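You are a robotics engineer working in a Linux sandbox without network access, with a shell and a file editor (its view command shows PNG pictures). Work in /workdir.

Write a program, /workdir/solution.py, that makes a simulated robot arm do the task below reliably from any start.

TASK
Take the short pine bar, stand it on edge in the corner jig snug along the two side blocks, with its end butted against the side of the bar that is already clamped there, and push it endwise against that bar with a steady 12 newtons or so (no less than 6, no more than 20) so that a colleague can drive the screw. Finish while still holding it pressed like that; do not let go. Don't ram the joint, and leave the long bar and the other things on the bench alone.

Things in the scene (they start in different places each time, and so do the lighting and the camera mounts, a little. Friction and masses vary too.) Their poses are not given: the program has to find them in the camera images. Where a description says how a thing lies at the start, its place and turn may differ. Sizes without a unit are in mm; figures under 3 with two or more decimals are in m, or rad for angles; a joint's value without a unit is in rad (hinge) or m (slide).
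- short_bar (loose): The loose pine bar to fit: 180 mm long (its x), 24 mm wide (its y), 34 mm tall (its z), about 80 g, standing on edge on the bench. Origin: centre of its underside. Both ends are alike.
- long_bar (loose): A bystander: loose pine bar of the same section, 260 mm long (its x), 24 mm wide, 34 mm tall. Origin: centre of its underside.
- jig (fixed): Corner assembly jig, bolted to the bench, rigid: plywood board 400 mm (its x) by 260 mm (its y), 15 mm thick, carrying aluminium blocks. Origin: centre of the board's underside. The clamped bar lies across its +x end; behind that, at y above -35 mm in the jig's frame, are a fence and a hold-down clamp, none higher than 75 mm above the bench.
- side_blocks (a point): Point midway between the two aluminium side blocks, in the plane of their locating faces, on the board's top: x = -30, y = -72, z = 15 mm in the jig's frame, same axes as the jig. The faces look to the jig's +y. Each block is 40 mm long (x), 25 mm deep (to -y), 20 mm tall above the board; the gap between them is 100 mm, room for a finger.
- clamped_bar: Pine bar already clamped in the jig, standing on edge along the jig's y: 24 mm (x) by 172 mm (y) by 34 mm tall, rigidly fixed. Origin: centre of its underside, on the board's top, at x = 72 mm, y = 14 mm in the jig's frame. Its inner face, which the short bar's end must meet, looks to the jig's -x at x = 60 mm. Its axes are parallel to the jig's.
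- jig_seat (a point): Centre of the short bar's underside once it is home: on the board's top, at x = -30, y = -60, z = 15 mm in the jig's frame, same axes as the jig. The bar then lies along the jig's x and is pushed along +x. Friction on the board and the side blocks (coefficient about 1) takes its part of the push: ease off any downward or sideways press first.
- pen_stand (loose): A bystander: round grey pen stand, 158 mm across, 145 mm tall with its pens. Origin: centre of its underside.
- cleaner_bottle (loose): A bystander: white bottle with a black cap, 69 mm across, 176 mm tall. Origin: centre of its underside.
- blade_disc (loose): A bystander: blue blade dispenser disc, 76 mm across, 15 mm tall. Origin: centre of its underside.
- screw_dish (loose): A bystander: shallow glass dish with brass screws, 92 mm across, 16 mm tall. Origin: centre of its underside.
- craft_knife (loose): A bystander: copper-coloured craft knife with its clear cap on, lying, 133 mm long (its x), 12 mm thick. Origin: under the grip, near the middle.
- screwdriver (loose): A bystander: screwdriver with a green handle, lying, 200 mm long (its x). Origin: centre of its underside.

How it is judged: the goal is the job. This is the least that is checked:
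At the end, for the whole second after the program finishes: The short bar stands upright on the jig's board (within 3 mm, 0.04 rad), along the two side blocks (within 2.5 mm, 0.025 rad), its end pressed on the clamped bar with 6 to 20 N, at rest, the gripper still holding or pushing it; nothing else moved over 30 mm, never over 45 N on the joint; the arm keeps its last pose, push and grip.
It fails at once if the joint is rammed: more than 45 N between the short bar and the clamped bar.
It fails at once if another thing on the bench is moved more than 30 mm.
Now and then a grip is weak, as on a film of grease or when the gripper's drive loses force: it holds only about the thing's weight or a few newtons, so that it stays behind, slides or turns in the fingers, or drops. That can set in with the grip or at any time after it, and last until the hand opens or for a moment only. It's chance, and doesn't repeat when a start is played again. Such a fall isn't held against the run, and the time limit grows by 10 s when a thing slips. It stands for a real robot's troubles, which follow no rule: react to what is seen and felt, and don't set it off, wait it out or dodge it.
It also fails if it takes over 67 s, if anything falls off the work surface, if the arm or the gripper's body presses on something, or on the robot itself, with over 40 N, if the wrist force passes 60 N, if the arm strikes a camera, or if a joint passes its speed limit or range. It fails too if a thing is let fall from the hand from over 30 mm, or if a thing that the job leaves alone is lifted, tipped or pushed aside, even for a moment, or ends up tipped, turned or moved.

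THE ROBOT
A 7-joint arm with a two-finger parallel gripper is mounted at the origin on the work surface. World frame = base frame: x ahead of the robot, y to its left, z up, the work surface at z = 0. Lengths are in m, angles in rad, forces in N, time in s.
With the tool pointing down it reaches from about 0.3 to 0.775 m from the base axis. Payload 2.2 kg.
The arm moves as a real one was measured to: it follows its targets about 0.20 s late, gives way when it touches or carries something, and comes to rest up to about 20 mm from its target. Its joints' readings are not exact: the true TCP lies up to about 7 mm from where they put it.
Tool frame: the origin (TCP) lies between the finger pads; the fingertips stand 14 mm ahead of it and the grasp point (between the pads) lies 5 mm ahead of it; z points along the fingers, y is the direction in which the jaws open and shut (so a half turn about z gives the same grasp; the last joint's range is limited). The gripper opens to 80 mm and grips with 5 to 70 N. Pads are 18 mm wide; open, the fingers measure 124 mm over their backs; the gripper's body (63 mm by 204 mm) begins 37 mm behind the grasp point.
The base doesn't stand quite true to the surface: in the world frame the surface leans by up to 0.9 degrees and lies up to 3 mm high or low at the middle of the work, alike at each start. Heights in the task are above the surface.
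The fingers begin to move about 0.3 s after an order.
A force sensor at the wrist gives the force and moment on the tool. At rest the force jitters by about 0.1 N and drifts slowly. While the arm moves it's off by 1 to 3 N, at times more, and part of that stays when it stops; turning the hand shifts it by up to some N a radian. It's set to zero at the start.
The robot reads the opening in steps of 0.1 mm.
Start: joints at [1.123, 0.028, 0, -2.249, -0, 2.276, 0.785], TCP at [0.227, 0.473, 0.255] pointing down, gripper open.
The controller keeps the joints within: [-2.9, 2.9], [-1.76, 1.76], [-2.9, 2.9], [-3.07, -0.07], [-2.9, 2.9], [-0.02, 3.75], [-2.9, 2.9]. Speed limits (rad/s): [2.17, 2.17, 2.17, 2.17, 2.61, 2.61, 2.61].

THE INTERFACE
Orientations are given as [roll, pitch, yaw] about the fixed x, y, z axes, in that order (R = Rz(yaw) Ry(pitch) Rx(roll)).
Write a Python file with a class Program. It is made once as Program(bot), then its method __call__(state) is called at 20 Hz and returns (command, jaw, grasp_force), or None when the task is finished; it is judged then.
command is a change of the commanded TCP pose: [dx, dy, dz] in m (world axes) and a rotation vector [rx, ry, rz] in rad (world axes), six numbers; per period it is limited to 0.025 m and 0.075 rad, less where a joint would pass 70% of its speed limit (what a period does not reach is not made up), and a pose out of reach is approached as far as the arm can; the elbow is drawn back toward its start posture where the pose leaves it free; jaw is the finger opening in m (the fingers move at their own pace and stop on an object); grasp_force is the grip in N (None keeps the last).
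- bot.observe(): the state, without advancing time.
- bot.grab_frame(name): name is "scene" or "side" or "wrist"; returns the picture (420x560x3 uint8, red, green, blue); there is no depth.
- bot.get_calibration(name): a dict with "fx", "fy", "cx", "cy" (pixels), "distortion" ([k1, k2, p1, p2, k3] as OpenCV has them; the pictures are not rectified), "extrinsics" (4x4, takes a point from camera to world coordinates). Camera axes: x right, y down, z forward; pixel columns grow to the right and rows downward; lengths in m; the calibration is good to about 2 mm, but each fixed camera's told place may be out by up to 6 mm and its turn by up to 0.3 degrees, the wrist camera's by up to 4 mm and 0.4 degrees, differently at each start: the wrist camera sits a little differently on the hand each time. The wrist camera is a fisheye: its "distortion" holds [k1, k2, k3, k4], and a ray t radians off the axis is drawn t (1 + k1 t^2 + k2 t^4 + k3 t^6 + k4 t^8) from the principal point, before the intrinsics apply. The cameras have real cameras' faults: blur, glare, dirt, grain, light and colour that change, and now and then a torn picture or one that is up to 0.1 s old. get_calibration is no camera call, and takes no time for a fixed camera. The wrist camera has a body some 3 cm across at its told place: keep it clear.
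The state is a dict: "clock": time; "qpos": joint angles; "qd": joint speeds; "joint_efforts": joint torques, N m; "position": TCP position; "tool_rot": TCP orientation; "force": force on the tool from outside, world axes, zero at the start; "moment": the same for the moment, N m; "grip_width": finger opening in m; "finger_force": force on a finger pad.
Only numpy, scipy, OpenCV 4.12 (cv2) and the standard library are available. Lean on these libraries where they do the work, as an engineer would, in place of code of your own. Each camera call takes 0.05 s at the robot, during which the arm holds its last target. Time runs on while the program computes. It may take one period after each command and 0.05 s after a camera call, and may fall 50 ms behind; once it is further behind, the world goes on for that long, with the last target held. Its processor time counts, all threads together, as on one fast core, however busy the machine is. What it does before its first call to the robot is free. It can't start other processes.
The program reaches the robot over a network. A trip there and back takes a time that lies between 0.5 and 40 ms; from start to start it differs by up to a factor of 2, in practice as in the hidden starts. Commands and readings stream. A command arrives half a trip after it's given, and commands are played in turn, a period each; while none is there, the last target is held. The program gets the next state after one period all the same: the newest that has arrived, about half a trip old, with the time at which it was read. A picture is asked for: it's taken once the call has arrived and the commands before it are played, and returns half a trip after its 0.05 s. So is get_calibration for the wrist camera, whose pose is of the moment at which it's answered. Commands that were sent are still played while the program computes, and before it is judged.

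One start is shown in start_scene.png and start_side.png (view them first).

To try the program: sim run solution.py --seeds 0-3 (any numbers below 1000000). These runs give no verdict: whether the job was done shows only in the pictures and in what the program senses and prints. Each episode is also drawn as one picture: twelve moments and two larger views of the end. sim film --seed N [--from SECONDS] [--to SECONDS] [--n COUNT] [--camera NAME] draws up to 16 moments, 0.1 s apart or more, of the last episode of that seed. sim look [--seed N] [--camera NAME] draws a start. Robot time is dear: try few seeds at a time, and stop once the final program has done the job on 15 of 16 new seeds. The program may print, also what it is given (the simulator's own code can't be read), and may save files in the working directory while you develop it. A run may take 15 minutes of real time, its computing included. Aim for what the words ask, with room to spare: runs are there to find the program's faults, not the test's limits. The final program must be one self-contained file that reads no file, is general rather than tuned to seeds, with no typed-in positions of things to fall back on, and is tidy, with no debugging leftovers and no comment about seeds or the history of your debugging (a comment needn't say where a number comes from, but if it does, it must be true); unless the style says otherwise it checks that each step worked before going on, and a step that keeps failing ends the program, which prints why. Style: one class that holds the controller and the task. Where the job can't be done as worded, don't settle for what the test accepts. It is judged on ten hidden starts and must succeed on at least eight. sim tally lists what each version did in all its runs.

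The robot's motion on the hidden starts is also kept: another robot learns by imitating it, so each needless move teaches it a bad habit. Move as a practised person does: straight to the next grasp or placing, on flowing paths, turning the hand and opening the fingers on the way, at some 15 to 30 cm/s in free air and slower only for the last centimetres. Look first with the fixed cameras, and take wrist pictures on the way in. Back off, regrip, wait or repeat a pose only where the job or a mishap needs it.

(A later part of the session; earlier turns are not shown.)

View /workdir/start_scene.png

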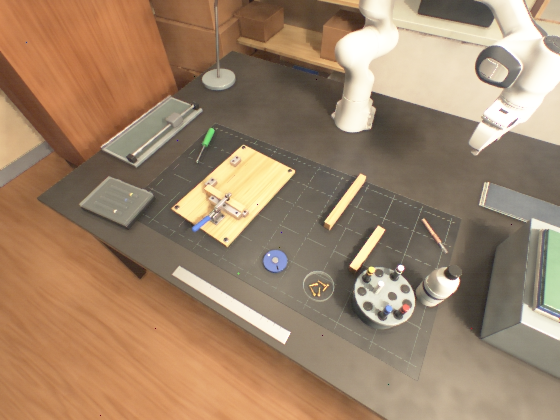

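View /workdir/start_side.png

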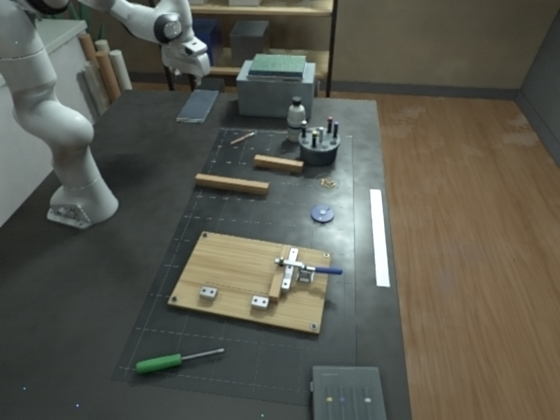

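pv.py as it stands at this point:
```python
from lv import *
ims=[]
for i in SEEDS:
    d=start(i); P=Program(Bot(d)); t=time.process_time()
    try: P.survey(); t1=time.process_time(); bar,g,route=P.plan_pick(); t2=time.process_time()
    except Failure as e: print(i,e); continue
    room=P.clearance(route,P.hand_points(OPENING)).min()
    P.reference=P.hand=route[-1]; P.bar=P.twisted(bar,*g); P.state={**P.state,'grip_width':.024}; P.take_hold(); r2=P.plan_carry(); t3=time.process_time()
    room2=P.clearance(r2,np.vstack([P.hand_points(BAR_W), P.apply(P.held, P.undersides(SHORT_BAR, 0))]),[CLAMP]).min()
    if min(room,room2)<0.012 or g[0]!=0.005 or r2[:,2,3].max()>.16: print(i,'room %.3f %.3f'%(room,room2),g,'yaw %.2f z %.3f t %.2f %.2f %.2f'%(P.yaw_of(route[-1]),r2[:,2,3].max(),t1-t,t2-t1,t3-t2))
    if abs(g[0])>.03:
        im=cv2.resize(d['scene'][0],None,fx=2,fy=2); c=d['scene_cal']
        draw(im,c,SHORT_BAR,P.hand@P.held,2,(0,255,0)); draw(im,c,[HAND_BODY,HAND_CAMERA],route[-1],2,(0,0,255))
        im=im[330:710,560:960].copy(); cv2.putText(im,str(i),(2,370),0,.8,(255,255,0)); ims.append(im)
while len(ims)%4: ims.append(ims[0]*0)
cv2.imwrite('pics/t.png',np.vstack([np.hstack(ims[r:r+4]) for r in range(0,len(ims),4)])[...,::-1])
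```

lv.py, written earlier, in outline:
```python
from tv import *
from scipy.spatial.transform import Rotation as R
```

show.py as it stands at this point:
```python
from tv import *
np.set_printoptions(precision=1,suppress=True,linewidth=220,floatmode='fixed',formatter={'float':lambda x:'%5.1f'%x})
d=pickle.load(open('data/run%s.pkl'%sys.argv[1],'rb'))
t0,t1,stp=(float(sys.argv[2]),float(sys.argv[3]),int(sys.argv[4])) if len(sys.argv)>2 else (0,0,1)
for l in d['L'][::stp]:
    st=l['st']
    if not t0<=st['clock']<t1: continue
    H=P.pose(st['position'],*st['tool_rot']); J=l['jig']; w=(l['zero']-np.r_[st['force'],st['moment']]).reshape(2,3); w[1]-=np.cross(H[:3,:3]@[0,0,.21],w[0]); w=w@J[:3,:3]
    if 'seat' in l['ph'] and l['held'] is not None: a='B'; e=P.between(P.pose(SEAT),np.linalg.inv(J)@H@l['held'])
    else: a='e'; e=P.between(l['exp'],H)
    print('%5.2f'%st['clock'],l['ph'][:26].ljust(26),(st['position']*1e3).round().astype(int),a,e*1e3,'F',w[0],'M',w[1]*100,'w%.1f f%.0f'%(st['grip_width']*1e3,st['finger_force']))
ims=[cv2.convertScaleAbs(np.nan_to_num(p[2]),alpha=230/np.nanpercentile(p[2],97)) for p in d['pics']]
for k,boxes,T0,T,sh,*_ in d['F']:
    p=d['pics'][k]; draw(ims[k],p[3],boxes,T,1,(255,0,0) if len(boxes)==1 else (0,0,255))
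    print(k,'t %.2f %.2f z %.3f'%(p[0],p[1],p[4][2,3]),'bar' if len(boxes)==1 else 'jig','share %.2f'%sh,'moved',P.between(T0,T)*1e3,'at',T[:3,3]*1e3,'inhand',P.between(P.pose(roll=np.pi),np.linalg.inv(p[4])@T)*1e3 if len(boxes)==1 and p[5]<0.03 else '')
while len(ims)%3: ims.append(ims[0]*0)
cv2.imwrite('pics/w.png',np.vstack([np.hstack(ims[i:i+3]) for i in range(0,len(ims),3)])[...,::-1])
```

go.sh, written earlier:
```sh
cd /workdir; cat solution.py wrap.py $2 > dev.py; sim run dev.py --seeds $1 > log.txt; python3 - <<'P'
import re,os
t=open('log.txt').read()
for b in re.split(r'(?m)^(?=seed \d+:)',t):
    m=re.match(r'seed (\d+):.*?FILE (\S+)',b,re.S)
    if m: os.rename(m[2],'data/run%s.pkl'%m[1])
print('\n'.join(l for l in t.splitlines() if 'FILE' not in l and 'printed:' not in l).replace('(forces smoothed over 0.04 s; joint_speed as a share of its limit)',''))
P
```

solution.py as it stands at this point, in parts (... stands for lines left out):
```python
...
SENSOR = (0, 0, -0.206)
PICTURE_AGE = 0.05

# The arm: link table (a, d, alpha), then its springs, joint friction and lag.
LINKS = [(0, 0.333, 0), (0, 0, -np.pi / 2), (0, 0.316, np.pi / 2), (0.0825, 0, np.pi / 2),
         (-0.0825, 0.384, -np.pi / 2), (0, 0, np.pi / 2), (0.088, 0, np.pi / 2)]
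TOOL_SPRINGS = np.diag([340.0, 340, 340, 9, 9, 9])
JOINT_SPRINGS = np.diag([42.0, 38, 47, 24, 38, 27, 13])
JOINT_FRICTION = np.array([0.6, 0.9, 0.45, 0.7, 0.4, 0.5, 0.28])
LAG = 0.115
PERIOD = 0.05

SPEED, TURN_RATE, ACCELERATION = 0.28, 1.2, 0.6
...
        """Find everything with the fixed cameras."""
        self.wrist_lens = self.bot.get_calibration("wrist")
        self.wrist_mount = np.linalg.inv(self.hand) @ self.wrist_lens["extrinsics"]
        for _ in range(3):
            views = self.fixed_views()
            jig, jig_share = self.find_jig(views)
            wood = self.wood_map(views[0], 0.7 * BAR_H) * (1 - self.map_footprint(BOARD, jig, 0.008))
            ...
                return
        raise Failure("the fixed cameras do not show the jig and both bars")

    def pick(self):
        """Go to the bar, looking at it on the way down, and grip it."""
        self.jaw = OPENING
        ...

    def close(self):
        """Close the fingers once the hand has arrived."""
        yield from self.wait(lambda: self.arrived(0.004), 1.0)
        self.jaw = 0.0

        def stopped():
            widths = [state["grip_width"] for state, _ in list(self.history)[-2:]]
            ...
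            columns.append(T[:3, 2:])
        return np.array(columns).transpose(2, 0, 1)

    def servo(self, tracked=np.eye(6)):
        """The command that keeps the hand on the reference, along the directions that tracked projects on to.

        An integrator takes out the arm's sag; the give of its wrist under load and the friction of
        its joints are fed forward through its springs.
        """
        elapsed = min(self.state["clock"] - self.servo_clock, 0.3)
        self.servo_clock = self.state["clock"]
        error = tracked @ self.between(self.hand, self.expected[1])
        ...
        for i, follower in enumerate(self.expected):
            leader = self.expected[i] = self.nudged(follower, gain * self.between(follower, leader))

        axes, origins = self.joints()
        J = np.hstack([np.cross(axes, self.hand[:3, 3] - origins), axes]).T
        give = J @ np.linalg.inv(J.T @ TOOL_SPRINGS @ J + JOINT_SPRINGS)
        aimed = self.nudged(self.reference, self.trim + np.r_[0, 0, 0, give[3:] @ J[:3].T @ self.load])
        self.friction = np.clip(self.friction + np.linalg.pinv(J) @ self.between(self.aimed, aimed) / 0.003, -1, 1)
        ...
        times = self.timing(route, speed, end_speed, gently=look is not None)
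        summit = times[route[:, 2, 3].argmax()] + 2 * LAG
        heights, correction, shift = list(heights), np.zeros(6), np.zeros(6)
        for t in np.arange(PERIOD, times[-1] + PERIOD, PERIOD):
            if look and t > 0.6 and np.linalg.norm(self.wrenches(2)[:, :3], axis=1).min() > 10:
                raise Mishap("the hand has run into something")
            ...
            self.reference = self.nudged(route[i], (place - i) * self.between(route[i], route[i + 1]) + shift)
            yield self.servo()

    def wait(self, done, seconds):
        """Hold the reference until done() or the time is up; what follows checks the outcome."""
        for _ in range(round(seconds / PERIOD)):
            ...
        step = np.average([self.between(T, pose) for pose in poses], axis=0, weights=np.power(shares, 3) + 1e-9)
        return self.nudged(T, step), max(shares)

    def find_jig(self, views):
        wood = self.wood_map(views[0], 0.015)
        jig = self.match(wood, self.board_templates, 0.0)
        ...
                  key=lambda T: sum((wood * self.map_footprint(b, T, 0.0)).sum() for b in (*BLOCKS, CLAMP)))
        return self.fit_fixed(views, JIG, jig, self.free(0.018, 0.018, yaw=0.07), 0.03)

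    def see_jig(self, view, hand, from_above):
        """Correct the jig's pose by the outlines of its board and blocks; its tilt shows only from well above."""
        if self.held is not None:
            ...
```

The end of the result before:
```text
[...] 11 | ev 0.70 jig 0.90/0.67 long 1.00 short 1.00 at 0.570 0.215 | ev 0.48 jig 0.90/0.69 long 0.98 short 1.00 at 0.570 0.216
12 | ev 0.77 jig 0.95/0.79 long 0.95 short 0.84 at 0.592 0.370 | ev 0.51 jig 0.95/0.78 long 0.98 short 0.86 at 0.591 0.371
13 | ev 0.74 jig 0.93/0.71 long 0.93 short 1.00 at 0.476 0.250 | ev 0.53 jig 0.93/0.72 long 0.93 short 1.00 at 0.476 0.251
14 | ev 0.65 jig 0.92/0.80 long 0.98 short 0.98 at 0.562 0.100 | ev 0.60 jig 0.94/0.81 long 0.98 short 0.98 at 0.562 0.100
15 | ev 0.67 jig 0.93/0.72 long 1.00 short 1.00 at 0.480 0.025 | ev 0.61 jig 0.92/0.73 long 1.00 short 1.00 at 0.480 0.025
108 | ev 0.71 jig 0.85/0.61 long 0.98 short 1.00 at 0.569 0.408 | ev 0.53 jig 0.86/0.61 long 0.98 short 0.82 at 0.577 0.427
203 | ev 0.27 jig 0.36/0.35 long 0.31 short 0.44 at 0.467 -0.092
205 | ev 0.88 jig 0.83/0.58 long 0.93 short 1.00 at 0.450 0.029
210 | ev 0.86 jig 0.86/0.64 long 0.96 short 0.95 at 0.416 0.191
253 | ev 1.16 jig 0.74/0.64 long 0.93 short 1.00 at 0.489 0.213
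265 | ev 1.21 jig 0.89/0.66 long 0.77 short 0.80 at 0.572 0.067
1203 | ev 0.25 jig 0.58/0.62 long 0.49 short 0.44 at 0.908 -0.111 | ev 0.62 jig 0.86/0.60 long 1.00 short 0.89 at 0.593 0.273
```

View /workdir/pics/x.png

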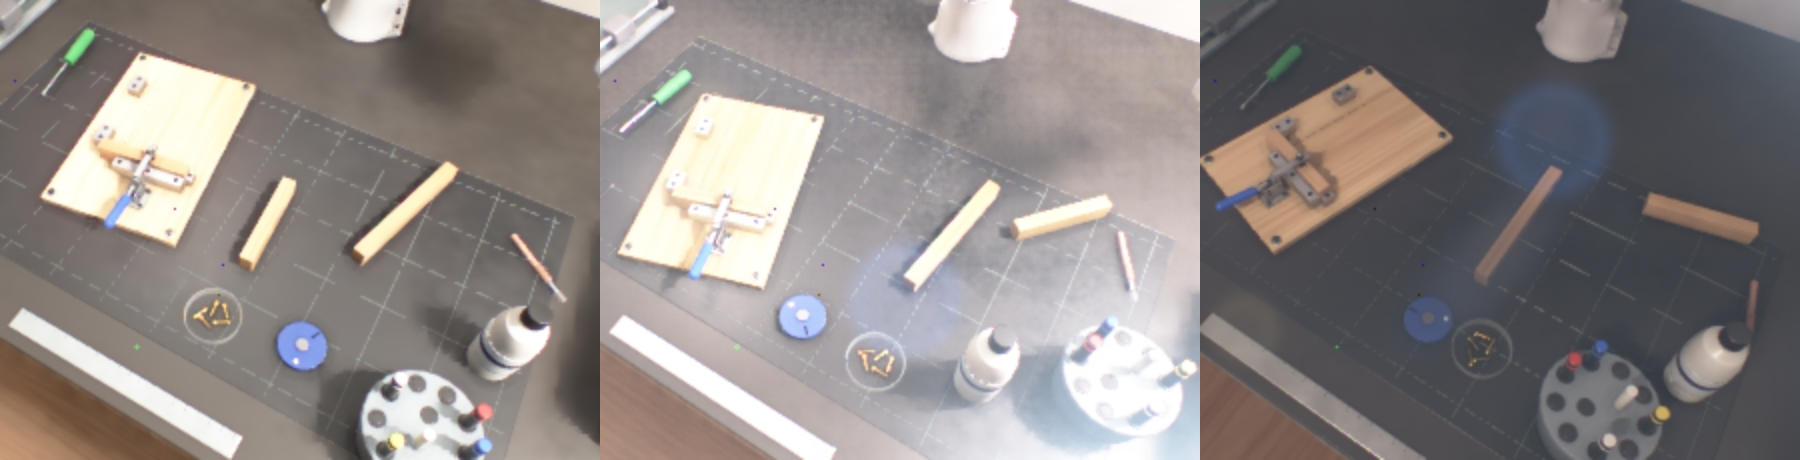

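```bash
cd /workdir && python3 - <<'P'
s=open('solution.py').read()
def rep(a,b):
    global s
    assert s.count(a)==1,(s.count(a),a)
    s=s.replace(a,b)
def cut(a,b,new):
    global s
    i=s.index(a); j=s.index(b,i) if b else len(s); s=s[:i]+new+s[j:]
cut('''        for _ in range(3):
            views = self.fixed_views()''','    def pick(self)','''        for needed in (0.7, 0.6, 0.5):
            views = self.fixed_views()
            # Glare can wash the colour out of either camera's picture.
            for view in views:
                jig, jig_share = self.find_jig(views, self.wood_map(view, BOARD[1][2]))
                wood = self.wood_map(view, 0.7 * BAR_H) * (1 - self.map_footprint(BOARD, jig, 0.008))
                self.long_bar, long_share = self.find_bar(views, wood, LONG_BAR, self.long_templates)
                wood *= 1 - self.map_footprint(LONG_BAR[0], self.long_bar, 0.012)
                bar, bar_share = self.find_bar(views, wood, SHORT_BAR, self.short_templates)
                if min(jig_share, long_share, bar_share) > needed:
                    self.first_views, self.first_jig = views, jig
                    self.jig, self.bar = self.nudged(jig, SURFACE), self.nudged(bar, SURFACE)
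                    self.tall_things = self.find_tall_things(views[0])
                    return
        raise Failure("the fixed cameras do not show the jig and both bars")

''')
cut('    def find_jig(self','    def see_jig','''    def find_jig(self, views, wood):
        """The board is symmetric: the edges of the blocks and the clamped bar tell which way round it is."""
        board = self.match(wood, self.board_templates, 0.0)
        return max((self.fit_fixed(views, JIG, board @ self.pose(yaw=yaw), self.free(0.018, 0.018, yaw=0.07), 0.03)
                    for yaw in (0, np.pi)), key=lambda option: option[1])

''')
rep('''LAG = 0.115
''','''JOINT_SPEEDS = np.array([2.17, 2.17, 2.17, 2.17, 2.61, 2.61, 2.61])
LAG = 0.115
''')
rep("then its springs, joint friction and lag.","then its springs, joint friction, speed limits and lag.")
rep('''    def servo(self, tracked=np.eye(6)):''','''    def jacobian(self):
        axes, origins = self.joints()
        return np.hstack([np.cross(axes, self.hand[:3, 3] - origins), axes]).T

    def obstructed(self):
        return np.linalg.norm(self.wrenches(2)[:, :3], axis=1).min() > 10

    def servo(self, tracked=None):''')
rep('''        An integrator takes out the arm's sag; the give of its wrist under load and the friction of
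        its joints are fed forward through its springs.
        """
''','''        An integrator takes out the arm's sag, but does not push against an obstruction; the give of
        the wrist under load and the friction of the joints are fed forward through the arm's springs.
        """
        if tracked is None:
            tracked = np.zeros((6, 6)) if self.obstructed() else np.eye(6)
''')
rep('''        axes, origins = self.joints()
        J = np.hstack([np.cross(axes, self.hand[:3, 3] - origins), axes]).T
        give''','''        J = self.jacobian()
        give''')
cut('''        for t in np.arange(PERIOD, times[-1] + PERIOD, PERIOD):''','    def wait(self','''
        def at(time):
            place = np.interp(time, times, np.arange(len(times)))
            i = min(int(place), len(route) - 2)
            return self.nudged(route[i], (place - i) * self.between(route[i], route[i + 1]))

        t = 0.0
        while t < times[-1]:
            # The route is taken more slowly wherever it would drive a joint at over half its limit.
            joint_step = np.linalg.pinv(self.jacobian()) @ self.between(at(t), at(t + PERIOD))
            t += PERIOD / max(1, np.abs(joint_step / (0.5 * JOINT_SPEEDS * PERIOD)).max())
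            if look and t > 0.6 and self.obstructed():
                raise Mishap("the hand has run into something")
            offset = self.hand[:3, 3] - route[-1, :3, 3]
            if heights and t > summit and offset[2] < heights[0] and np.hypot(*offset[:2]) < 0.05:
                heights.pop(0)
                correction = self.between(route[-1], look(not heights))
            shift += 0.35 * (correction - shift)
            self.reference = self.nudged(at(t), shift)
            yield self.servo()

''')
rep('''        yield from self.wait(lambda: self.arrived(0.004), 1.0)
        self.jaw = 0.0
''','''        yield from self.wait(lambda: self.arrived(0.004) or self.obstructed(), 1.0)
        if self.obstructed():
            raise Mishap("the hand has run into something")
        self.jaw = 0.0
''')
open('solution.py','w').write(s)
P
sed -i 's/^SEEDS=.*/SEEDS=list(range(16))+[108,1203]+list(range(200,280))/' lv.py
python3 pv.py; python3 -c "
from lv import *
for i in (1203,253,265):
    P=Program(Bot(start(i))); P.survey(); print(P.yaw_of(P.jig),P.tall_things[::2])"; bash go.sh 108; python3 show.py 108 1 30 4
```

```text
0 room 0.015 0.015 (-0.04, 0, 0) yaw 1.83 z 0.155 t 0.79 0.02 0.01
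11 room 0.023 0.023 (0.02, 0, 0) yaw -1.15 z 0.155 t 0.97 0.03 0.01
108 room 0.006 0.006 (-0.075, 0.8, -0.28) yaw 0.90 z 0.240 t 0.90 0.04 0.03
203 the fixed cameras do not show the jig and both bars
212 room 0.012 0.024 (0.02, 0, 0) yaw 0.64 z 0.155 t 0.99 0.03 0.01
214 room 0.015 0.015 (0.075, 0, 0) yaw -0.62 z 0.155 t 1.02 0.03 0.01
223 room 0.020 0.020 (-0.075, 0, 0) yaw -0.86 z 0.155 t 0.97 0.03 0.01
227 room 0.009 0.009 (-0.02, 0, 0) yaw -0.98 z 0.155 t 0.90 0.03 0.01
230 room 0.015 0.015 (-0.075, 0, 0) yaw -0.47 z 0.155 t 1.00 0.03 0.01
234 room 0.014 0.014 (-0.02, 0, 0) yaw 1.39 z 0.155 t 0.88 0.03 0.01
237 room 0.011 0.022 (-0.02, 0, 0) yaw -0.25 z 0.155 t 0.99 0.04 0.01
248 room 0.013 0.019 (0.075, 0, 0) yaw -0.46 z 0.155 t 1.00 0.04 0.01
249 room 0.020 0.020 (-0.007, 0, 0) yaw 0.38 z 0.155 t 0.99 0.03 0.01
263 room 0.007 0.020 (-0.02, 0, 0) yaw -0.52 z 0.155 t 0.99 0.04 0.01
264 room 0.015 0.018 (-0.04, 0, 0) yaw 1.43 z 0.155 t 0.96 0.03 0.01
273 room 0.017 0.017 (-0.007, 0, 0) yaw 0.11 z 0.155 t 1.01 0.04 0.01
-0.1622376856238558 [(array([0.65 , 0.518]), 0.079, 0.075), (array([0.738, 0.352]), 0.0345, 0.14)]
0.07698267783991126 [(array([0.656, 0.47 ]), 0.079, 0.075), (array([0.766, 0.33 ]), 0.0345, 0.14)]
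0.1467309752054472 [(array([0.786, 0.402]), 0.079, 0.075), (array([0.61 , 0.466]), 0.0345, 0.14)]
seed 108: ran (45.55 s, 0.76 s of it while the program computed)
  peaks : {'wrist_N': 23.86, 'joint_speed': 0.71}
    At 16.3 s: the bar does not come to stand on the board.
    At 23.9 s: the bar does not come to stand on the board.
    At 35.9 s: the push does not become steady.
    At 41.4 s: the bar has stopped short of the corner.
    At 44.1 s: the grip is weak.
    Stopped: the bar is not home after 5 attempts
    end F,M [-0.2  0.2 -0.7] [ 2.6 -2.9 -1. ] bar-seat [-34.9   0.2  -1.2   2.9   1.3 -46.1]
seed 108 drawn, picture: /workdir/pics/film_67_108.png
1 run
 1.23 pick:179/follow:659        [227 470 251] e [ -5.9   2.0   0.9  -7.1   4.6   1.2] F [  0.4  -0.2   0.2] M [  3.1   2.9  -0.7] w80.5 f0
 1.43 pick:179/follow:659        [239 466 247] e [-12.9   5.3   2.0 -16.2  13.0   4.0] F [  1.2   0.1   1.1] M [ -1.7  16.1   0.7] w74.3 f0
 1.63 pick:179/follow:659        [276 452 240] e [-13.8   7.3   4.6 -26.0  20.7   8.2] F [ -0.8   0.5   0.9] M [ -4.8 -27.5  -3.2] w54.8 f0
 1.83 pick:179/follow:659        [327 428 229] e [ -9.4   3.3   6.3 -30.6  19.5  10.2] F [ -0.6   0.2  -0.5] M [ 27.4 -25.2  -1.9] w50.0 f0
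 2.03 pick:179/follow:659        [374 407 214] e [-11.1   2.8   4.2 -21.6  37.1   7.7] F [ -0.4   1.3   0.4] M [ 20.4 -27.1  -5.2] w50.0 f0
 2.23 pick:179/follow:659        [410 388 200] e [-18.0   1.6   0.7 -31.9  43.6  11.7] F [ -1.2   1.1   0.4] M [ 44.1 -53.3 -12.2] w50.0 f0
 2.43 pick:179/follow:659        [434 378 192] e [-22.6   3.8   2.2 -43.0  39.6  18.6] F [ -1.2   0.5  -1.3] M [ 72.5 -66.7 -11.9] w50.0 f0
 2.63 pick:179/follow:659        [454 370 184] e [-23.7   5.0   3.3 -49.3  33.8  23.8] F [ -0.1   1.0  -0.0] M [ 57.8 -45.2  -4.6] w50.0 f0
 2.83 pick:179/follow:659        [469 364 175] e [-25.3   5.5   2.6 -60.5  26.6  32.7] F [ -0.0   0.0  -1.3] M [ 88.6 -56.9  -0.8] w50.0 f0
 3.03 pick:179/follow:659        [488 356 165] e [-20.5   3.9   3.7 -61.4  26.4  36.8] F [ -0.4   1.1   0.2] M [ 61.7 -58.0 -13.6] w50.0 f0
 3.23 pick:179/follow:659        [510 348 154] e [-14.7   2.7  12.3 -58.1  13.4  41.2] F [  0.3   0.9  -1.0] M [ 77.0 -53.7  -3.4] w50.0 f0
 3.43 pick:179/follow:659        [525 342 128] e [-11.5   1.7  21.4 -40.8  12.6  40.1] F [ -0.5   0.5  -1.3] M [ 94.1 -69.3  -7.8] w50.0 f0
 3.74 pick:179/follow:659        [533 337  86] e [ -9.7   0.0   5.1 -26.8  22.4  33.0] F [ -0.7   0.9   0.1] M [ 78.3 -68.8 -14.3] w50.0 f0
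 3.94 pick:179/follow:659        [536 338  69] e [ -8.5   2.9   5.8 -25.2  17.3  27.7] F [  0.3   0.2   0.3] M [ 79.4 -49.3   2.3] w50.0 f0
 4.14 pick:179/follow:659        [538 339  52] e [ -7.6   4.3   3.4 -23.7  14.4  22.7] F [ -0.6   0.2  -0.6] M [ 90.7 -72.6  -9.2] w50.0 f0
 4.34 pick:179/follow:659        [540 338  38] e [ -6.1   3.7   1.2 -19.2  12.2  17.1] F [ -1.1   0.3   0.2] M [ 79.4 -73.7 -15.8] w50.0 f0
 4.54 pick:185/close:277/wait:66 [542 336  29] e [ -3.8   1.7  -0.6 -10.2  10.7  10.5] F [ -0.9  -0.4   0.0] M [ 94.1 -73.9  -8.0] w50.0 f0
 4.74 pick:185/close:287/wait:66 [545 334  27] e [ -1.1  -0.2  -0.8   0.8   9.2   2.1] F [ -0.9   0.3  -0.1] M [ 86.0 -73.9 -12.4] w50.0 f0
 4.94 pick:185/close:287/wait:66 [546 335  25] e [  0.2   0.9  -2.0   7.8   5.4  -2.4] F [ -0.6   1.0  -0.1] M [ 75.1 -70.6 -15.5] w47.9 f0
 5.14 pick:185/close:287/wait:66 [546 336  23] e [ -0.3   2.0  -4.3   3.6   1.6  -3.1] F [  0.5   0.3  -0.3] M [ 73.2 -59.1 -14.4] w29.5 f11
 5.34 carry:205                  [547 337  27] e [  0.9   2.4  -2.2  -2.0  -4.4  -5.7] F [ -0.2  -0.1   0.9] M [  3.6  -2.3   0.0] w23.9 f49
 5.59 carry:205                  [548 337  37] e [  1.7   2.3  -6.9   8.3   6.3 -19.3] F [ -0.0  -0.8   0.2] M [  9.2   0.0   5.2] w23.9 f49
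 5.79 carry:205                  [550 337  57] e [  4.3   2.9 -18.4  11.2   6.2 -14.3] F [  1.4  -1.1  -0.5] M [ 27.6  10.1  26.8] w23.9 f49
 5.99 carry:205                  [555 341 103] e [  9.5   7.5 -19.8  22.9   1.0   3.1] F [ -0.6  -1.8  -0.5] M [ 25.7  -9.7   7.5] w23.9 f49
 6.19 carry:205                  [557 341 163] e [ 14.2  16.5  -8.5  28.1  -0.2  11.6] F [  0.6   0.2  -0.8] M [ -5.6   2.5   5.0] w23.9 f49
 6.39 carry:205                  [550 325 213] e [ 15.0  23.7   4.9  31.9   1.6  11.3] F [ -2.3   0.8  -0.7] M [-11.5 -45.0 -36.6] w23.9 f49
 6.59 carry:205                  [537 288 242] e [ 15.8  25.7  12.8  37.2  -6.3  16.0] F [  0.9   0.7  -0.5] M [ -6.5  -0.6   2.6] w23.9 f49
 6.79 carry:205                  [521 240 250] e [ 15.8  22.6  12.6  28.7   1.7  24.2] F [  0.1   1.4   0.6] M [-23.8  -1.4 -10.9] w23.9 f49
 6.99 carry:205                  [504 197 251] e [ 12.6  19.3  11.4  25.8   2.8  28.1] F [  1.6   0.3   0.0] M [ -9.0  16.0  11.3] w23.9 f49
 7.19 carry:205                  [489 160 248] e [  8.4  15.7   8.5  24.5   4.9  26.7] F [ -0.2  -0.3  -1.1] M [  8.7 -15.6   4.4] w23.9 f49
 7.39 carry:205                  [475 130 240] e [  5.8  18.5   0.3  15.7  21.5  24.1] F [  0.5  -0.1  -0.4] M [ -4.5  -5.5   3.4] w23.9 f49
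 7.59 carry:205                  [462  91 238] e [  8.2  22.4  -2.1  10.2  25.5  25.9] F [  1.5   0.9  -0.1] M [-26.2  19.9  -4.0] w23.9 f49
 7.79 carry:205                  [446  38 239] e [  8.9  19.1  -1.4   8.5  25.0  20.2] F [ -0.9   2.3   1.1] M [-46.0  -2.9 -31.8] w23.9 f49
 7.99 carry:205                  [426 -17 240] e [  7.1  16.6  -0.4   9.6  25.9  12.5] F [ -0.0   0.8   1.1] M [-28.3   9.4 -10.4] w23.9 f49
 8.19 carry:205                  [406 -68 241] e [  4.9  17.6   0.9  14.7  27.0   5.5] F [ -1.4  -3.1   0.3] M [ 32.3 -20.7  37.4] w23.9 f49
 8.39 carry:205                  [ 385 -115  243] e [  2.4  23.1   7.7  21.5  21.2   1.3] F [  0.1   1.3  -0.7] M [-22.8 -11.0 -15.2] w23.9 f49
 8.59 carry:205                  [ 372 -144  240] e [  4.8  38.3  19.7  35.3  14.4  11.8] F [  0.7   0.2   0.5] M [ -8.0  18.2   1.2] w23.9 f49
 8.79 carry:205                  [ 368 -152  232] e [  9.7  57.5  36.6  46.8  16.8  50.5] F [  0.0  -1.1   0.2] M [ 11.6   0.7   9.8] w23.9 f49
 8.99 carry:205                  [ 370 -155  226] e [ 16.4  67.1  59.5  50.4  13.8  80.5] F [ -0.3  -0.2   0.2] M [  0.9  -0.6   0.9] w23.9 f49
 9.19 carry:205                  [ 373 -157  222] e [ 21.1  69.1  84.1  48.4  10.0 101.3] F [  0.0   0.0  -0.9] M [  0.9  -9.8  -0.9] w23.9 f49
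 9.39 carry:205                  [ 375 -160  215] e [ 22.9  67.5 102.4  40.5  11.0 106.9] F [  0.4   0.0   0.9] M [ -6.3  14.8  -3.8] w23.9 f49
 9.59 carry:205                  [ 378 -170  210] e [ 26.5  57.0 112.2   8.0  -4.4  91.3] F [ -1.1   0.5  -1.3] M [ -7.8 -23.2  -6.0] w23.9 f49
 9.79 carry:205                  [ 371 -184  187] e [ 19.6  43.5 103.5  -5.3  -1.2  64.8] F [ -0.8   1.6  -0.1] M [-21.6 -18.4 -18.9] w23.9 f49
 9.99 carry:205                  [ 363 -189  158] e [ 11.2  38.5  88.2  15.8  16.1  48.9] F [  0.5  -0.3   0.7] M [  4.6  17.9   6.1] w23.9 f49
10.24 carry:205                  [ 360 -194  131] e [  5.8  34.5  74.6  28.7  24.6  72.6] F [  0.3  -0.5   0.2] M [  9.3   5.9   2.3] w23.9 f49
10.44 seat:232/change_grip:245/s [ 362 -209  117] B [-26.6  61.7  74.9  34.3   7.6  81.3] F [ -0.4   1.2   0.6] M [-12.0   7.2 -17.2] w23.9 f49
10.64 seat:232/change_grip:245/s [ 362 -228  105] B [-24.6  41.7  62.9  43.3  -2.7  55.4] F [ -1.2  -0.0  -0.5] M [  7.9 -27.4   1.0] w23.9 f49
10.84 seat:232/change_grip:245/s [ 362 -237  102] B [-23.6  30.6  60.8  39.3  -6.2  36.5] F [ -0.4   0.6  -0.9] M [ -3.0 -18.7  -5.1] w23.9 f49
11.04 seat:232/change_grip:245/s [ 360 -241  103] B [-25.1  26.0  60.9  36.1  -6.1  25.9] F [ -0.0   0.4  -0.1] M [ -7.1  -0.6  -6.5] w23.9 f49
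11.24 seat:232/change_grip:245/s [ 358 -245  103] B [-26.7  21.9  61.0  25.8  -1.1  22.1] F [ -0.6  -0.1  -0.9] M [ -1.7 -20.1   0.6] w23.9 f49
11.44 seat:232/change_grip:245/s [ 356 -247  104] B [-28.6  19.4  61.2  12.9   5.9  22.2] F [ -0.3   0.4  -0.7] M [ -8.9 -13.4  -5.6] w23.9 f49
11.64 seat:232/change_grip:245/s [ 353 -246  104] B [-31.4  19.7  60.9   8.7  14.0  21.2] F [ -0.8   0.6  -0.3] M [-12.6 -15.5  -8.9] w23.9 f49
11.84 seat:232/change_grip:245/s [ 352 -244  104] B [-33.2  21.3  60.6  12.1  21.9  17.2] F [ -0.7   0.5  -0.5] M [-10.8 -16.2  -6.6] w23.9 f49
12.04 seat:232/change_grip:245/s [ 354 -241  105] B [-31.4  24.9  61.2  15.6  28.7  16.5] F [ -0.2   0.3  -0.6] M [ -8.0  -6.1  -4.8] w23.9 f49
12.24 seat:232/change_grip:245/s [ 356 -238  106] B [-29.8  28.1  60.6  15.7  37.9  17.4] F [ -0.6   0.2  -0.6] M [ -8.0 -12.4  -4.7] w23.9 f49
12.44 seat:232/change_grip:245/s [ 356 -237  105] B [-29.7  28.5  59.7  12.8  46.1  16.0] F [ -0.4   0.6  -0.5] M [-14.0  -5.9  -9.5] w23.9 f49
12.64 seat:232/change_grip:245/s [ 356 -237  104] B [-30.4  28.5  58.1  11.4  54.4  13.3] F [ -0.4   0.4  -0.6] M [-10.8  -8.8  -5.6] w23.9 f49
12.84 seat:232/change_grip:245/s [ 355 -236  103] B [-30.8  29.4  56.1  11.1  62.1  12.6] F [ -0.2   0.5  -0.4] M [-14.0  -1.0  -6.7] w23.9 f49
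13.04 seat:232/change_grip:245/s [ 355 -235  101] B [-31.2  30.8  54.0  10.9  69.8  13.4] F [ -0.4   1.0  -0.0] M [-22.3   2.7 -14.5] w23.9 f49
13.24 seat:232/change_grip:245/s [ 356 -235   99] B [-30.5  30.4  51.7   9.2  75.2  13.3] F [ -0.3   0.7  -0.2] M [-18.0   2.6 -10.9] w23.9 f49
13.44 seat:232/change_grip:245/s [ 358 -237   97] B [-28.2  28.5  49.1   7.8  79.1  11.3] F [ -0.3   0.2  -1.0] M [ -9.4  -7.7  -3.5] w23.9 f49
13.64 seat:232/change_grip:245/s [ 359 -236   95] B [-27.4  29.2  46.6  10.2  84.3  10.4] F [ -0.4   0.3  -0.3] M [-13.1  -1.3  -6.3] w23.9 f49
13.84 seat:232/change_grip:245/s [ 359 -236   94] B [-27.7  29.3  45.8   9.1  87.9   9.9] F [ -0.1   0.0  -0.3] M [ -7.4   7.1  -1.1] w23.9 f49
14.04 seat:232/change_grip:245/s [ 358 -237   94] B [-28.5  28.5  44.9   6.8  91.6   8.9] F [ -0.3   0.7  -0.7] M [-17.0  -1.5 -10.1] w23.9 f49
14.24 seat:232/change_grip:245/s [ 357 -236   92] B [-29.3  29.3  42.9   7.3  96.1   9.8] F [ -0.3   1.1  -0.3] M [-22.6   4.0 -14.1] w23.9 f49
14.44 seat:232/change_grip:245/s [ 357 -235   90] B [-29.8  31.0  40.6   9.2 101.4  11.7] F [ -0.6   1.3  -0.7] M [-26.8  -4.3 -17.7] w23.9 f49
14.64 seat:232/change_grip:245/s [ 356 -233   88] B [-30.6  32.3  38.1  10.4 107.5  12.7] F [ -0.2   1.2  -0.7] M [-23.7   0.8 -15.8] w23.9 f49
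14.84 seat:232/change_grip:245/s [ 357 -234   86] B [-30.3  31.9  35.3  10.2 113.2  11.8] F [  0.1   0.2   0.3] M [-11.1  18.4  -4.0] w23.9 f49
15.04 seat:232/change_grip:245/s [ 359 -237   84] B [-28.0  29.2  33.2   6.6 115.9   9.4] F [  0.0   0.6  -0.2] M [-16.6  11.6  -7.8] w23.9 f49
15.24 seat:232/change_grip:245/s [ 360 -238   82] B [-26.7  27.6  31.5   4.5 118.5   7.9] F [ -0.3   0.6  -0.8] M [-15.8   1.0  -7.9] w23.9 f49
15.44 seat:232/change_grip:245/s [ 360 -237   81] B [-27.1  28.4  30.0   6.4 121.6   7.9] F [ -0.7   0.6  -0.5] M [-17.4  -1.6  -9.2] w23.9 f49
15.64 seat:232/change_grip:245/s [ 359 -237   80] B [-27.6  28.7  28.9   6.9 124.0   8.2] F [ -0.8   0.8  -0.5] M [-18.9  -3.9 -10.4] w23.9 f49
15.84 seat:232/change_grip:245/s [ 359 -236   78] B [-28.5  29.9  26.6   8.5 128.9   9.2] F [ -0.6  -0.0  -0.3] M [ -6.3   2.0   0.4] w23.9 f49
16.04 seat:232/change_grip:245/s [ 358 -235   76] B [-29.2  31.1  24.5   9.6 133.6  10.7] F [ -0.6   0.3  -0.2] M [-11.4   4.3  -4.5] w23.9 f49
16.24 seat:232/change_grip:245/s [ 357 -234   74] B [-30.3  31.6  22.3   9.6 138.8  11.7] F [ -1.1   0.8  -1.2] M [-17.5 -14.8  -9.4] w23.9 f49
16.44 step_aside:328/follow:659  [ 357 -233   72] e [  0.0   0.1  -1.0   0.1   1.2   0.1] F [ -0.5   0.2   0.7] M [-12.3   9.6  -5.2] w23.9 f49
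16.64 step_aside:328/follow:659  [ 359 -237   79] e [  3.6  -5.9   3.0   3.1 -15.8 -14.2] F [ -0.7   0.7   0.1] M [-18.7  10.5 -11.2] w23.9 f49
16.84 step_aside:328/follow:659  [ 356 -235   83] e [  3.6  -9.5   5.1   8.8 -18.0 -20.8] F [  0.3   0.5  -0.2] M [-15.8  17.6  -5.8] w23.9 f49
17.04 step_aside:329/wait:666    [ 351 -226   82] e [  0.6  -4.7   4.0  12.1  -3.6 -11.3] F [ -0.1   0.6  -0.3] M [-16.9  11.1  -9.2] w23.9 f49
17.24 step_aside:329/wait:666    [ 350 -223   83] e [  0.2  -2.8   4.4   5.6   2.9  -0.7] F [ -0.4   0.7  -0.4] M [-16.8   6.7 -10.3] w23.9 f49
17.44 step_aside:329/wait:666    [ 350 -223   82] e [ -0.0  -3.2   4.0   5.7   3.8  -1.2] F [ -0.7   0.6  -0.5] M [-14.0   1.4  -7.5] w23.9 f49
17.64 step_aside:329/wait:666    [ 349 -223   82] e [ -0.5  -3.6   3.6   5.9   4.8  -2.4] F [ -0.6   0.5  -0.6] M [-12.5   3.2  -5.1] w23.9 f49
17.84 step_aside:329/wait:666    [ 349 -223   82] e [ -0.5  -3.4   3.4   6.0   5.3  -1.9] F [ -0.7   0.3  -1.0] M [ -9.8  -3.4  -3.8] w23.9 f49
18.04 step_aside:330/set_down:25 [ 350 -223   82] e [ -0.4  -3.0   3.3   6.0   5.8  -0.8] F [ -0.5   0.4  -1.2] M [-10.7  -0.6  -4.9] w23.9 f49
18.24 step_aside:330/set_down:25 [ 349 -222   79] e [ -1.2  -2.6   0.2   6.0  13.2   1.4] F [ -0.1   0.1  -0.6] M [ -6.6  10.4  -1.0] w23.9 f49
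18.44 step_aside:330/set_down:25 [ 350 -223   76] e [  0.5  -3.7  -2.2   4.6  16.3   3.0] F [  0.0   0.9  -0.5] M [-20.4  14.7 -10.6] w23.9 f49
18.64 step_aside:330/set_down:25 [ 351 -225   74] e [  1.3  -4.7  -4.6   7.4  17.6   0.8] F [ -0.0   0.1  -0.1] M [ -7.5  20.1  -1.9] w23.9 f49
18.84 step_aside:330/set_down:25 [ 352 -225   71] e [  1.6  -5.4  -7.1  12.9  18.3  -3.0] F [ -0.8   0.1  -0.5] M [ -5.1   1.0  -1.4] w23.9 f49
19.04 step_aside:330/set_down:25 [ 351 -226   69] e [  1.5  -6.2  -9.4  15.3  20.1  -4.5] F [ -0.6   0.6  -0.9] M [-13.6   0.0  -7.1] w23.9 f49
19.24 step_aside:330/set_down:25 [ 351 -226   66] e [  1.5  -6.3 -11.9  15.3  24.1  -2.4] F [ -0.4   0.3  -1.0] M [ -8.6  11.3  -3.0] w23.9 f49
19.44 step_aside:330/set_down:25 [ 352 -226   65] e [  2.1  -6.7 -13.2  12.7  26.4   1.0] F [ -0.2   0.4  -1.4] M [-11.5  31.5  -4.2] w23.9 f49
19.64 step_aside:330/set_down:25 [ 352 -227   64] e [  2.1  -6.9 -14.0  10.8  27.6   3.5] F [ -0.8   0.7  -2.2] M [-12.2  29.2  -2.4] w23.9 f49
19.84 step_aside:330/set_down:25 [ 352 -227   64] e [  2.0  -6.8 -14.3  10.8  27.9   4.2] F [ -0.8   0.9  -2.1] M [-12.5  35.9  -0.9] w23.9 f49
20.04 step_aside:330/set_down:25 [ 352 -227   64] e [  1.9  -6.8 -14.4  10.3  28.1   5.2] F [ -1.0   1.1  -2.2] M [-13.7  32.9  -1.0] w23.9 f49
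20.24 step_aside:330/set_down:25 [ 352 -226   64] e [  1.8  -6.7 -14.7  10.0  28.4   6.4] F [ -0.9   1.0  -2.4] M [-10.9  37.5   2.0] w23.9 f48
20.44 step_aside:330/set_down:25 [ 352 -226   63] e [  1.7  -6.5 -15.0  10.4  28.7   6.9] F [ -1.0   1.1  -2.5] M [-11.9  38.5   1.5] w23.9 f48
20.64 step_aside:330/set_down:25 [ 352 -226   63] e [  1.6  -6.3 -15.2  10.4  28.7   8.2] F [ -0.5   1.4  -2.7] M [-15.5  44.8  -2.2] w23.9 f49
20.84 step_aside:330/set_down:25 [ 352 -226   63] e [  1.6  -6.2 -15.4  10.3  28.3   8.1] F [ -0.4   1.2  -3.2] M [-11.2  40.3   3.0] w23.9 f49
21.04 step_aside:330/set_down:25 [ 352 -226   63] e [  1.6  -6.2 -15.4  10.5  28.1   8.0] F [ -0.5   1.2  -3.1] M [-11.7  37.3   2.1] w23.9 f49
21.24 step_aside:330/set_down:25 [ 352 -226   63] e [  1.6  -6.2 -15.4  10.6  28.0   8.0] F [ -0.3   1.3  -3.3] M [-13.9  38.2  -0.7] w23.9 f49
21.44 step_aside:330/set_down:25 [ 352 -226   63] e [  1.6  -6.2 -15.4  10.4  28.0   7.9] F [ -0.4   1.3  -3.2] M [-14.7  37.2  -0.5] w23.9 f49
21.64 step_aside:330/set_down:25 [ 352 -226   63] e [  1.6  -6.2 -15.4  10.5  27.9   7.9] F [ -0.3   1.2  -3.2] M [-13.3  37.2  -1.1] w23.9 f49
21.84 step_aside:330/set_down:25 [ 352 -226   63] e [  1.6  -6.2 -15.4  10.4  27.9   7.9] F [ -0.3   1.2  -3.3] M [-13.2  36.0  -0.9] w23.9 f49
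22.04 step_aside:330/set_down:25 [ 352 -226   63] e [  1.6  -6.2 -15.4  10.3  27.9   7.9] F [ -0.2   1.2  -3.1] M [-15.0  38.2  -2.7] w23.9 f49
22.24 step_aside:330/set_down:25 [ 352 -226   63] e [  1.6  -6.2 -15.3  10.3  27.8   7.8] F [ -0.3   1.2  -3.0] M [-16.2  38.9  -3.3] w23.9 f49
22.44 step_aside:330/set_down:25 [ 352 -226   63] e [  1.6  -6.2 -15.4  10.3  27.8   7.8] F [ -0.4   0.9  -3.1] M [-11.7  36.6  -1.4] w23.9 f49
22.64 step_aside:330/set_down:25 [ 352 -226   63] e [  1.6  -6.2 -15.3  10.2  27.7   7.7] F [ -0.4   1.0  -2.9] M [-14.3  39.3  -3.7] w23.9 f49
22.84 step_aside:330/set_down:25 [ 352 -226   63] e [  1.6  -6.3 -15.3  10.1  27.7   7.6] F [ -0.7   1.1  -2.9] M [-16.1  36.1  -4.7] w23.9 f49
23.04 step_aside:330/set_down:25 [ 352 -226   63] e [  1.6  -6.2 -15.3  10.0  27.6   7.6] F [ -0.6   1.0  -2.8] M [-14.7  38.9  -3.9] w23.9 f49
23.24 step_aside:330/set_down:25 [ 352 -226   63] e [  1.6  -6.3 -15.3   9.9  27.6   7.6] F [ -0.8   0.8  -2.6] M [-13.4  39.4  -2.8] w23.9 f49
23.44 step_aside:330/set_down:25 [ 351 -226   63] e [  1.6  -6.3 -15.3  10.0  27.6   7.5] F [ -0.9   0.8  -2.8] M [-14.6  38.0  -6.0] w23.9 f49
23.64 step_aside:330/set_down:25 [ 351 -226   63] e [  1.6  -6.3 -15.3  10.0  27.6   7.5] F [ -1.0   0.9  -2.6] M [-16.9  40.3  -7.7] w23.9 f49
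23.84 step_aside:330/set_down:25 [ 351 -226   63] e [  1.4  -6.4 -15.3  10.1  27.7   7.1] F [ -1.2   0.8  -2.6] M [-18.4  37.4 -10.8] w23.9 f49
24.04 regrip_by_seat:336/ease_of [ 351 -226   63] B [-38.1  39.6   8.4  18.1 172.7  18.8] F [ -0.8   0.5  -2.7] M [-20.0  43.7 -16.0] w23.9 f49
24.24 regrip_by_seat:336/ease_of [ 349 -228   65] B [-39.4  37.5  11.0  17.8 166.5  16.1] F [ -0.7   0.9  -1.0] M [-21.3  11.1 -13.3] w23.9 f49
24.44 regrip_by_seat:340/release [ 346 -232   67] e [ -2.2  -2.8   1.5  -3.6  -6.8   0.2] F [ -0.1   0.8  -0.3] M [-18.3  14.5 -10.1] w23.9 f49
24.64 regrip_by_seat:340/release [ 346 -233   68] e [ -2.7  -4.0   1.9  -4.0 -11.3   0.2] F [ -0.2   0.7  -1.1] M [-16.2  16.7  -7.9] w26.1 f0
24.84 regrip_by_seat:341/follow: [ 347 -232   68] e [ -4.3  -2.6   3.4  -0.1 -27.3  -2.3] F [ -0.2   0.1  -1.0] M [ -7.1  18.5  -1.7] w44.6 f0
25.04 regrip_by_seat:341/follow: [ 354 -231   61] e [ -9.2  -1.0  -0.0  34.4 -70.4 -14.0] F [  1.4   0.8  -1.8] M [-12.5  40.9  -9.1] w49.9 f0
25.24 regrip_by_seat:341/follow: [ 370 -230   48] e [ -8.8   1.4  -8.6 108.6 -86.6 -51.3] F [ -0.3   0.7  -0.9] M [ -6.9  46.5  -7.5] w50.0 f0
25.44 regrip_by_seat:341/follow: [ 382 -231   41] e [-10.7   1.4 -10.7 140.9 -73.6 -106.3] F [  1.8   0.9  -2.0] M [  0.1  80.8  -3.0] w49.9 f0
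25.64 regrip_by_seat:341/follow: [ 404 -231   49] e [  1.0   3.0  -0.2 151.7 -91.4 -147.4] F [ -1.8   0.0  -0.9] M [ 11.5  55.4  -4.2] w50.0 f0
25.84 regrip_by_seat:341/follow: [ 416 -232   51] e [  2.7   3.2   5.5 154.5 -105.1 -170.1] F [ -0.5  -0.1  -0.1] M [ 14.6  94.7  -1.0] w50.0 f0
26.04 regrip_by_seat:343/close:2 [ 423 -234   53] e [  2.2   1.0   9.2 150.3 -82.4 -189.4] F [ -0.3  -0.1  -0.4] M [  0.7   3.2   0.4] w50.0 f0
26.24 regrip_by_seat:343/close:2 [ 426 -236   52] e [  2.6  -0.4   9.1 114.7 -53.1 -169.1] F [ -0.3   0.3  -0.7] M [-10.3  10.8  -0.5] w50.0 f0
26.44 regrip_by_seat:343/close:2 [ 424 -235   48] e [ -0.4   0.4   5.4  60.9  -9.6 -116.8] F [ -0.2   1.0   0.2] M [-32.5  16.3  -0.6] w39.2 f0
26.64 seat:233/set_down:255/feel [ 424 -236   45] B [-40.0  37.1   0.0   3.0   0.1 -61.2] F [  0.1  -0.3  -3.6] M [-27.8  32.2   1.9] w25.3 f46
26.84 seat:233/set_down:255/feel [ 426 -236   46] B [-37.9  36.1   0.1 -20.2   5.6 -12.8] F [  0.9  -0.9  -7.0] M [-29.3  48.8   3.1] w25.2 f45
27.04 seat:233/set_down:255/feel [ 427 -238   45] B [-37.2  34.2  -0.3  -2.2  -0.7   2.8] F [ -0.8  -0.1  -5.0] M [-43.9  42.3   6.0] w25.3 f45
27.24 seat:236/feel:272          [ 425 -240   45] B [-38.2  32.8  -0.6   5.9 -16.0   5.4] F [ -1.1  -0.5  -3.9] M [-33.9  21.0   0.2] w25.3 f46
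27.44 seat:236/feel:272          [ 424 -238   45] B [-40.0  33.7  -0.4  -5.9 -15.2   5.1] F [ -1.0  -0.2  -1.2] M [-21.7  17.5   0.4] w25.3 f46
27.64 seat:236/feel:272          [ 421 -241   45] B [-42.8  30.9  -0.6  -0.6  -6.4  12.8] F [ -0.1  -0.8  -2.9] M [-22.8  30.7  -2.5] w25.3 f46
27.84 seat:236/feel:272          [ 423 -247   45] B [-40.0  25.4  -0.9   0.7 -20.8  12.2] F [  0.6  -1.1  -4.7] M [-36.6  21.1  -2.6] w25.3 f46
28.04 seat:236/feel:272          [ 423 -250   45] B [-39.2  22.0  -1.0  16.3  -7.9   2.5] F [  0.2   0.3  -0.1] M [-33.9  33.5  -0.4] w25.3 f46
28.24 seat:236/feel:272          [ 424 -257   45] B [-38.1  15.0  -1.1   5.4 -17.9  11.3] F [  0.2   0.3  -3.1] M [-50.3  23.9   1.3] w25.3 f46
28.44 seat:236/feel:272          [ 423 -261   45] B [-37.9  11.8  -1.2   8.0 -11.0  10.1] F [  0.2  -0.4  -1.1] M [-27.3  32.4   0.9] w25.3 f46
28.64 seat:236/feel:272          [ 424 -267   45] B [-37.2   5.8  -1.4  12.0 -16.8  10.2] F [ -0.0  -1.5  -3.5] M [-16.6  20.5   1.2] w25.3 f46
28.84 seat:236/feel:272          [ 423 -268   45] B [-37.3   4.1  -1.4  15.8 -19.1   8.1] F [ -0.7  -2.2   0.3] M [-23.8  14.5  12.2] w24.9 f46
29.04 seat:236/feel:272          [ 422 -270   45] B [-38.5   2.6  -1.3   9.2 -14.1  -2.2] F [ -0.7  -2.4   0.5] M [-16.6  13.4   5.7] w24.6 f47
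29.24 seat:236/feel:272          [ 423 -271   45] B [-37.5   1.0  -1.3  -8.6 -22.8 -12.9] F [  1.4  -3.7  -3.1] M [-30.9  18.6  18.9] w24.2 f47
29.44 seat:236/feel:272          [ 423 -273   44] B [-37.3  -0.2  -1.6  10.4 -27.6 -28.3] F [  0.1  -5.0  -4.2] M [-31.9   9.5  26.3] w24.2 f47
29.64 seat:236/feel:272          [ 423 -274   45] B [-37.2  -0.8  -1.5  20.5 -18.7 -36.5] F [ -0.9  -5.9  -0.7] M [-17.7  14.9  30.2] w24.2 f47
29.84 seat:236/feel:272          [ 423 -276   45] B [-37.1  -3.2  -1.3   8.2 -18.6 -40.8] F [  0.4  -6.5  -0.9] M [-24.3  16.4  13.8] w23.7 f50
0 t 3.43 3.48 z 0.128 bar share 1.00 moved [  7.9  -5.8  -2.1  -0.1  -0.4 -21.3] at [576.4 402.5  18.9] inhand 
1 t 3.58 3.64 z 0.103 bar share 1.00 moved [  0.1   0.2  -1.3   0.0   0.1   3.4] at [576.6 402.7  17.6] inhand 
2 t 5.44 5.49 z 0.030 bar share 0.31 moved [ -3.2   2.8   0.4   0.0   0.0   0.0] at [591.3 394.4  23.7] inhand [ 47.4  -4.3  55.6   0.0 -800.6  -0.0]
3 t 10.09 10.14 z 0.146 jig share 0.65 moved [  6.7  -2.5   1.4  -0.1  -0.3 -13.1] at [455.7 -275.3  38.8] inhand 
3 t 10.09 10.14 z 0.146 jig share 0.63 moved [  0.1  -0.0   0.0  -0.0  -0.0  -0.7] at [455.7 -275.3  38.8] inhand 
3 t 10.09 10.14 z 0.146 jig share 0.76 moved [ -0.3  -0.5  -0.8   6.5  -9.6   1.3] at [455.5 -275.8  37.9] inhand
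```

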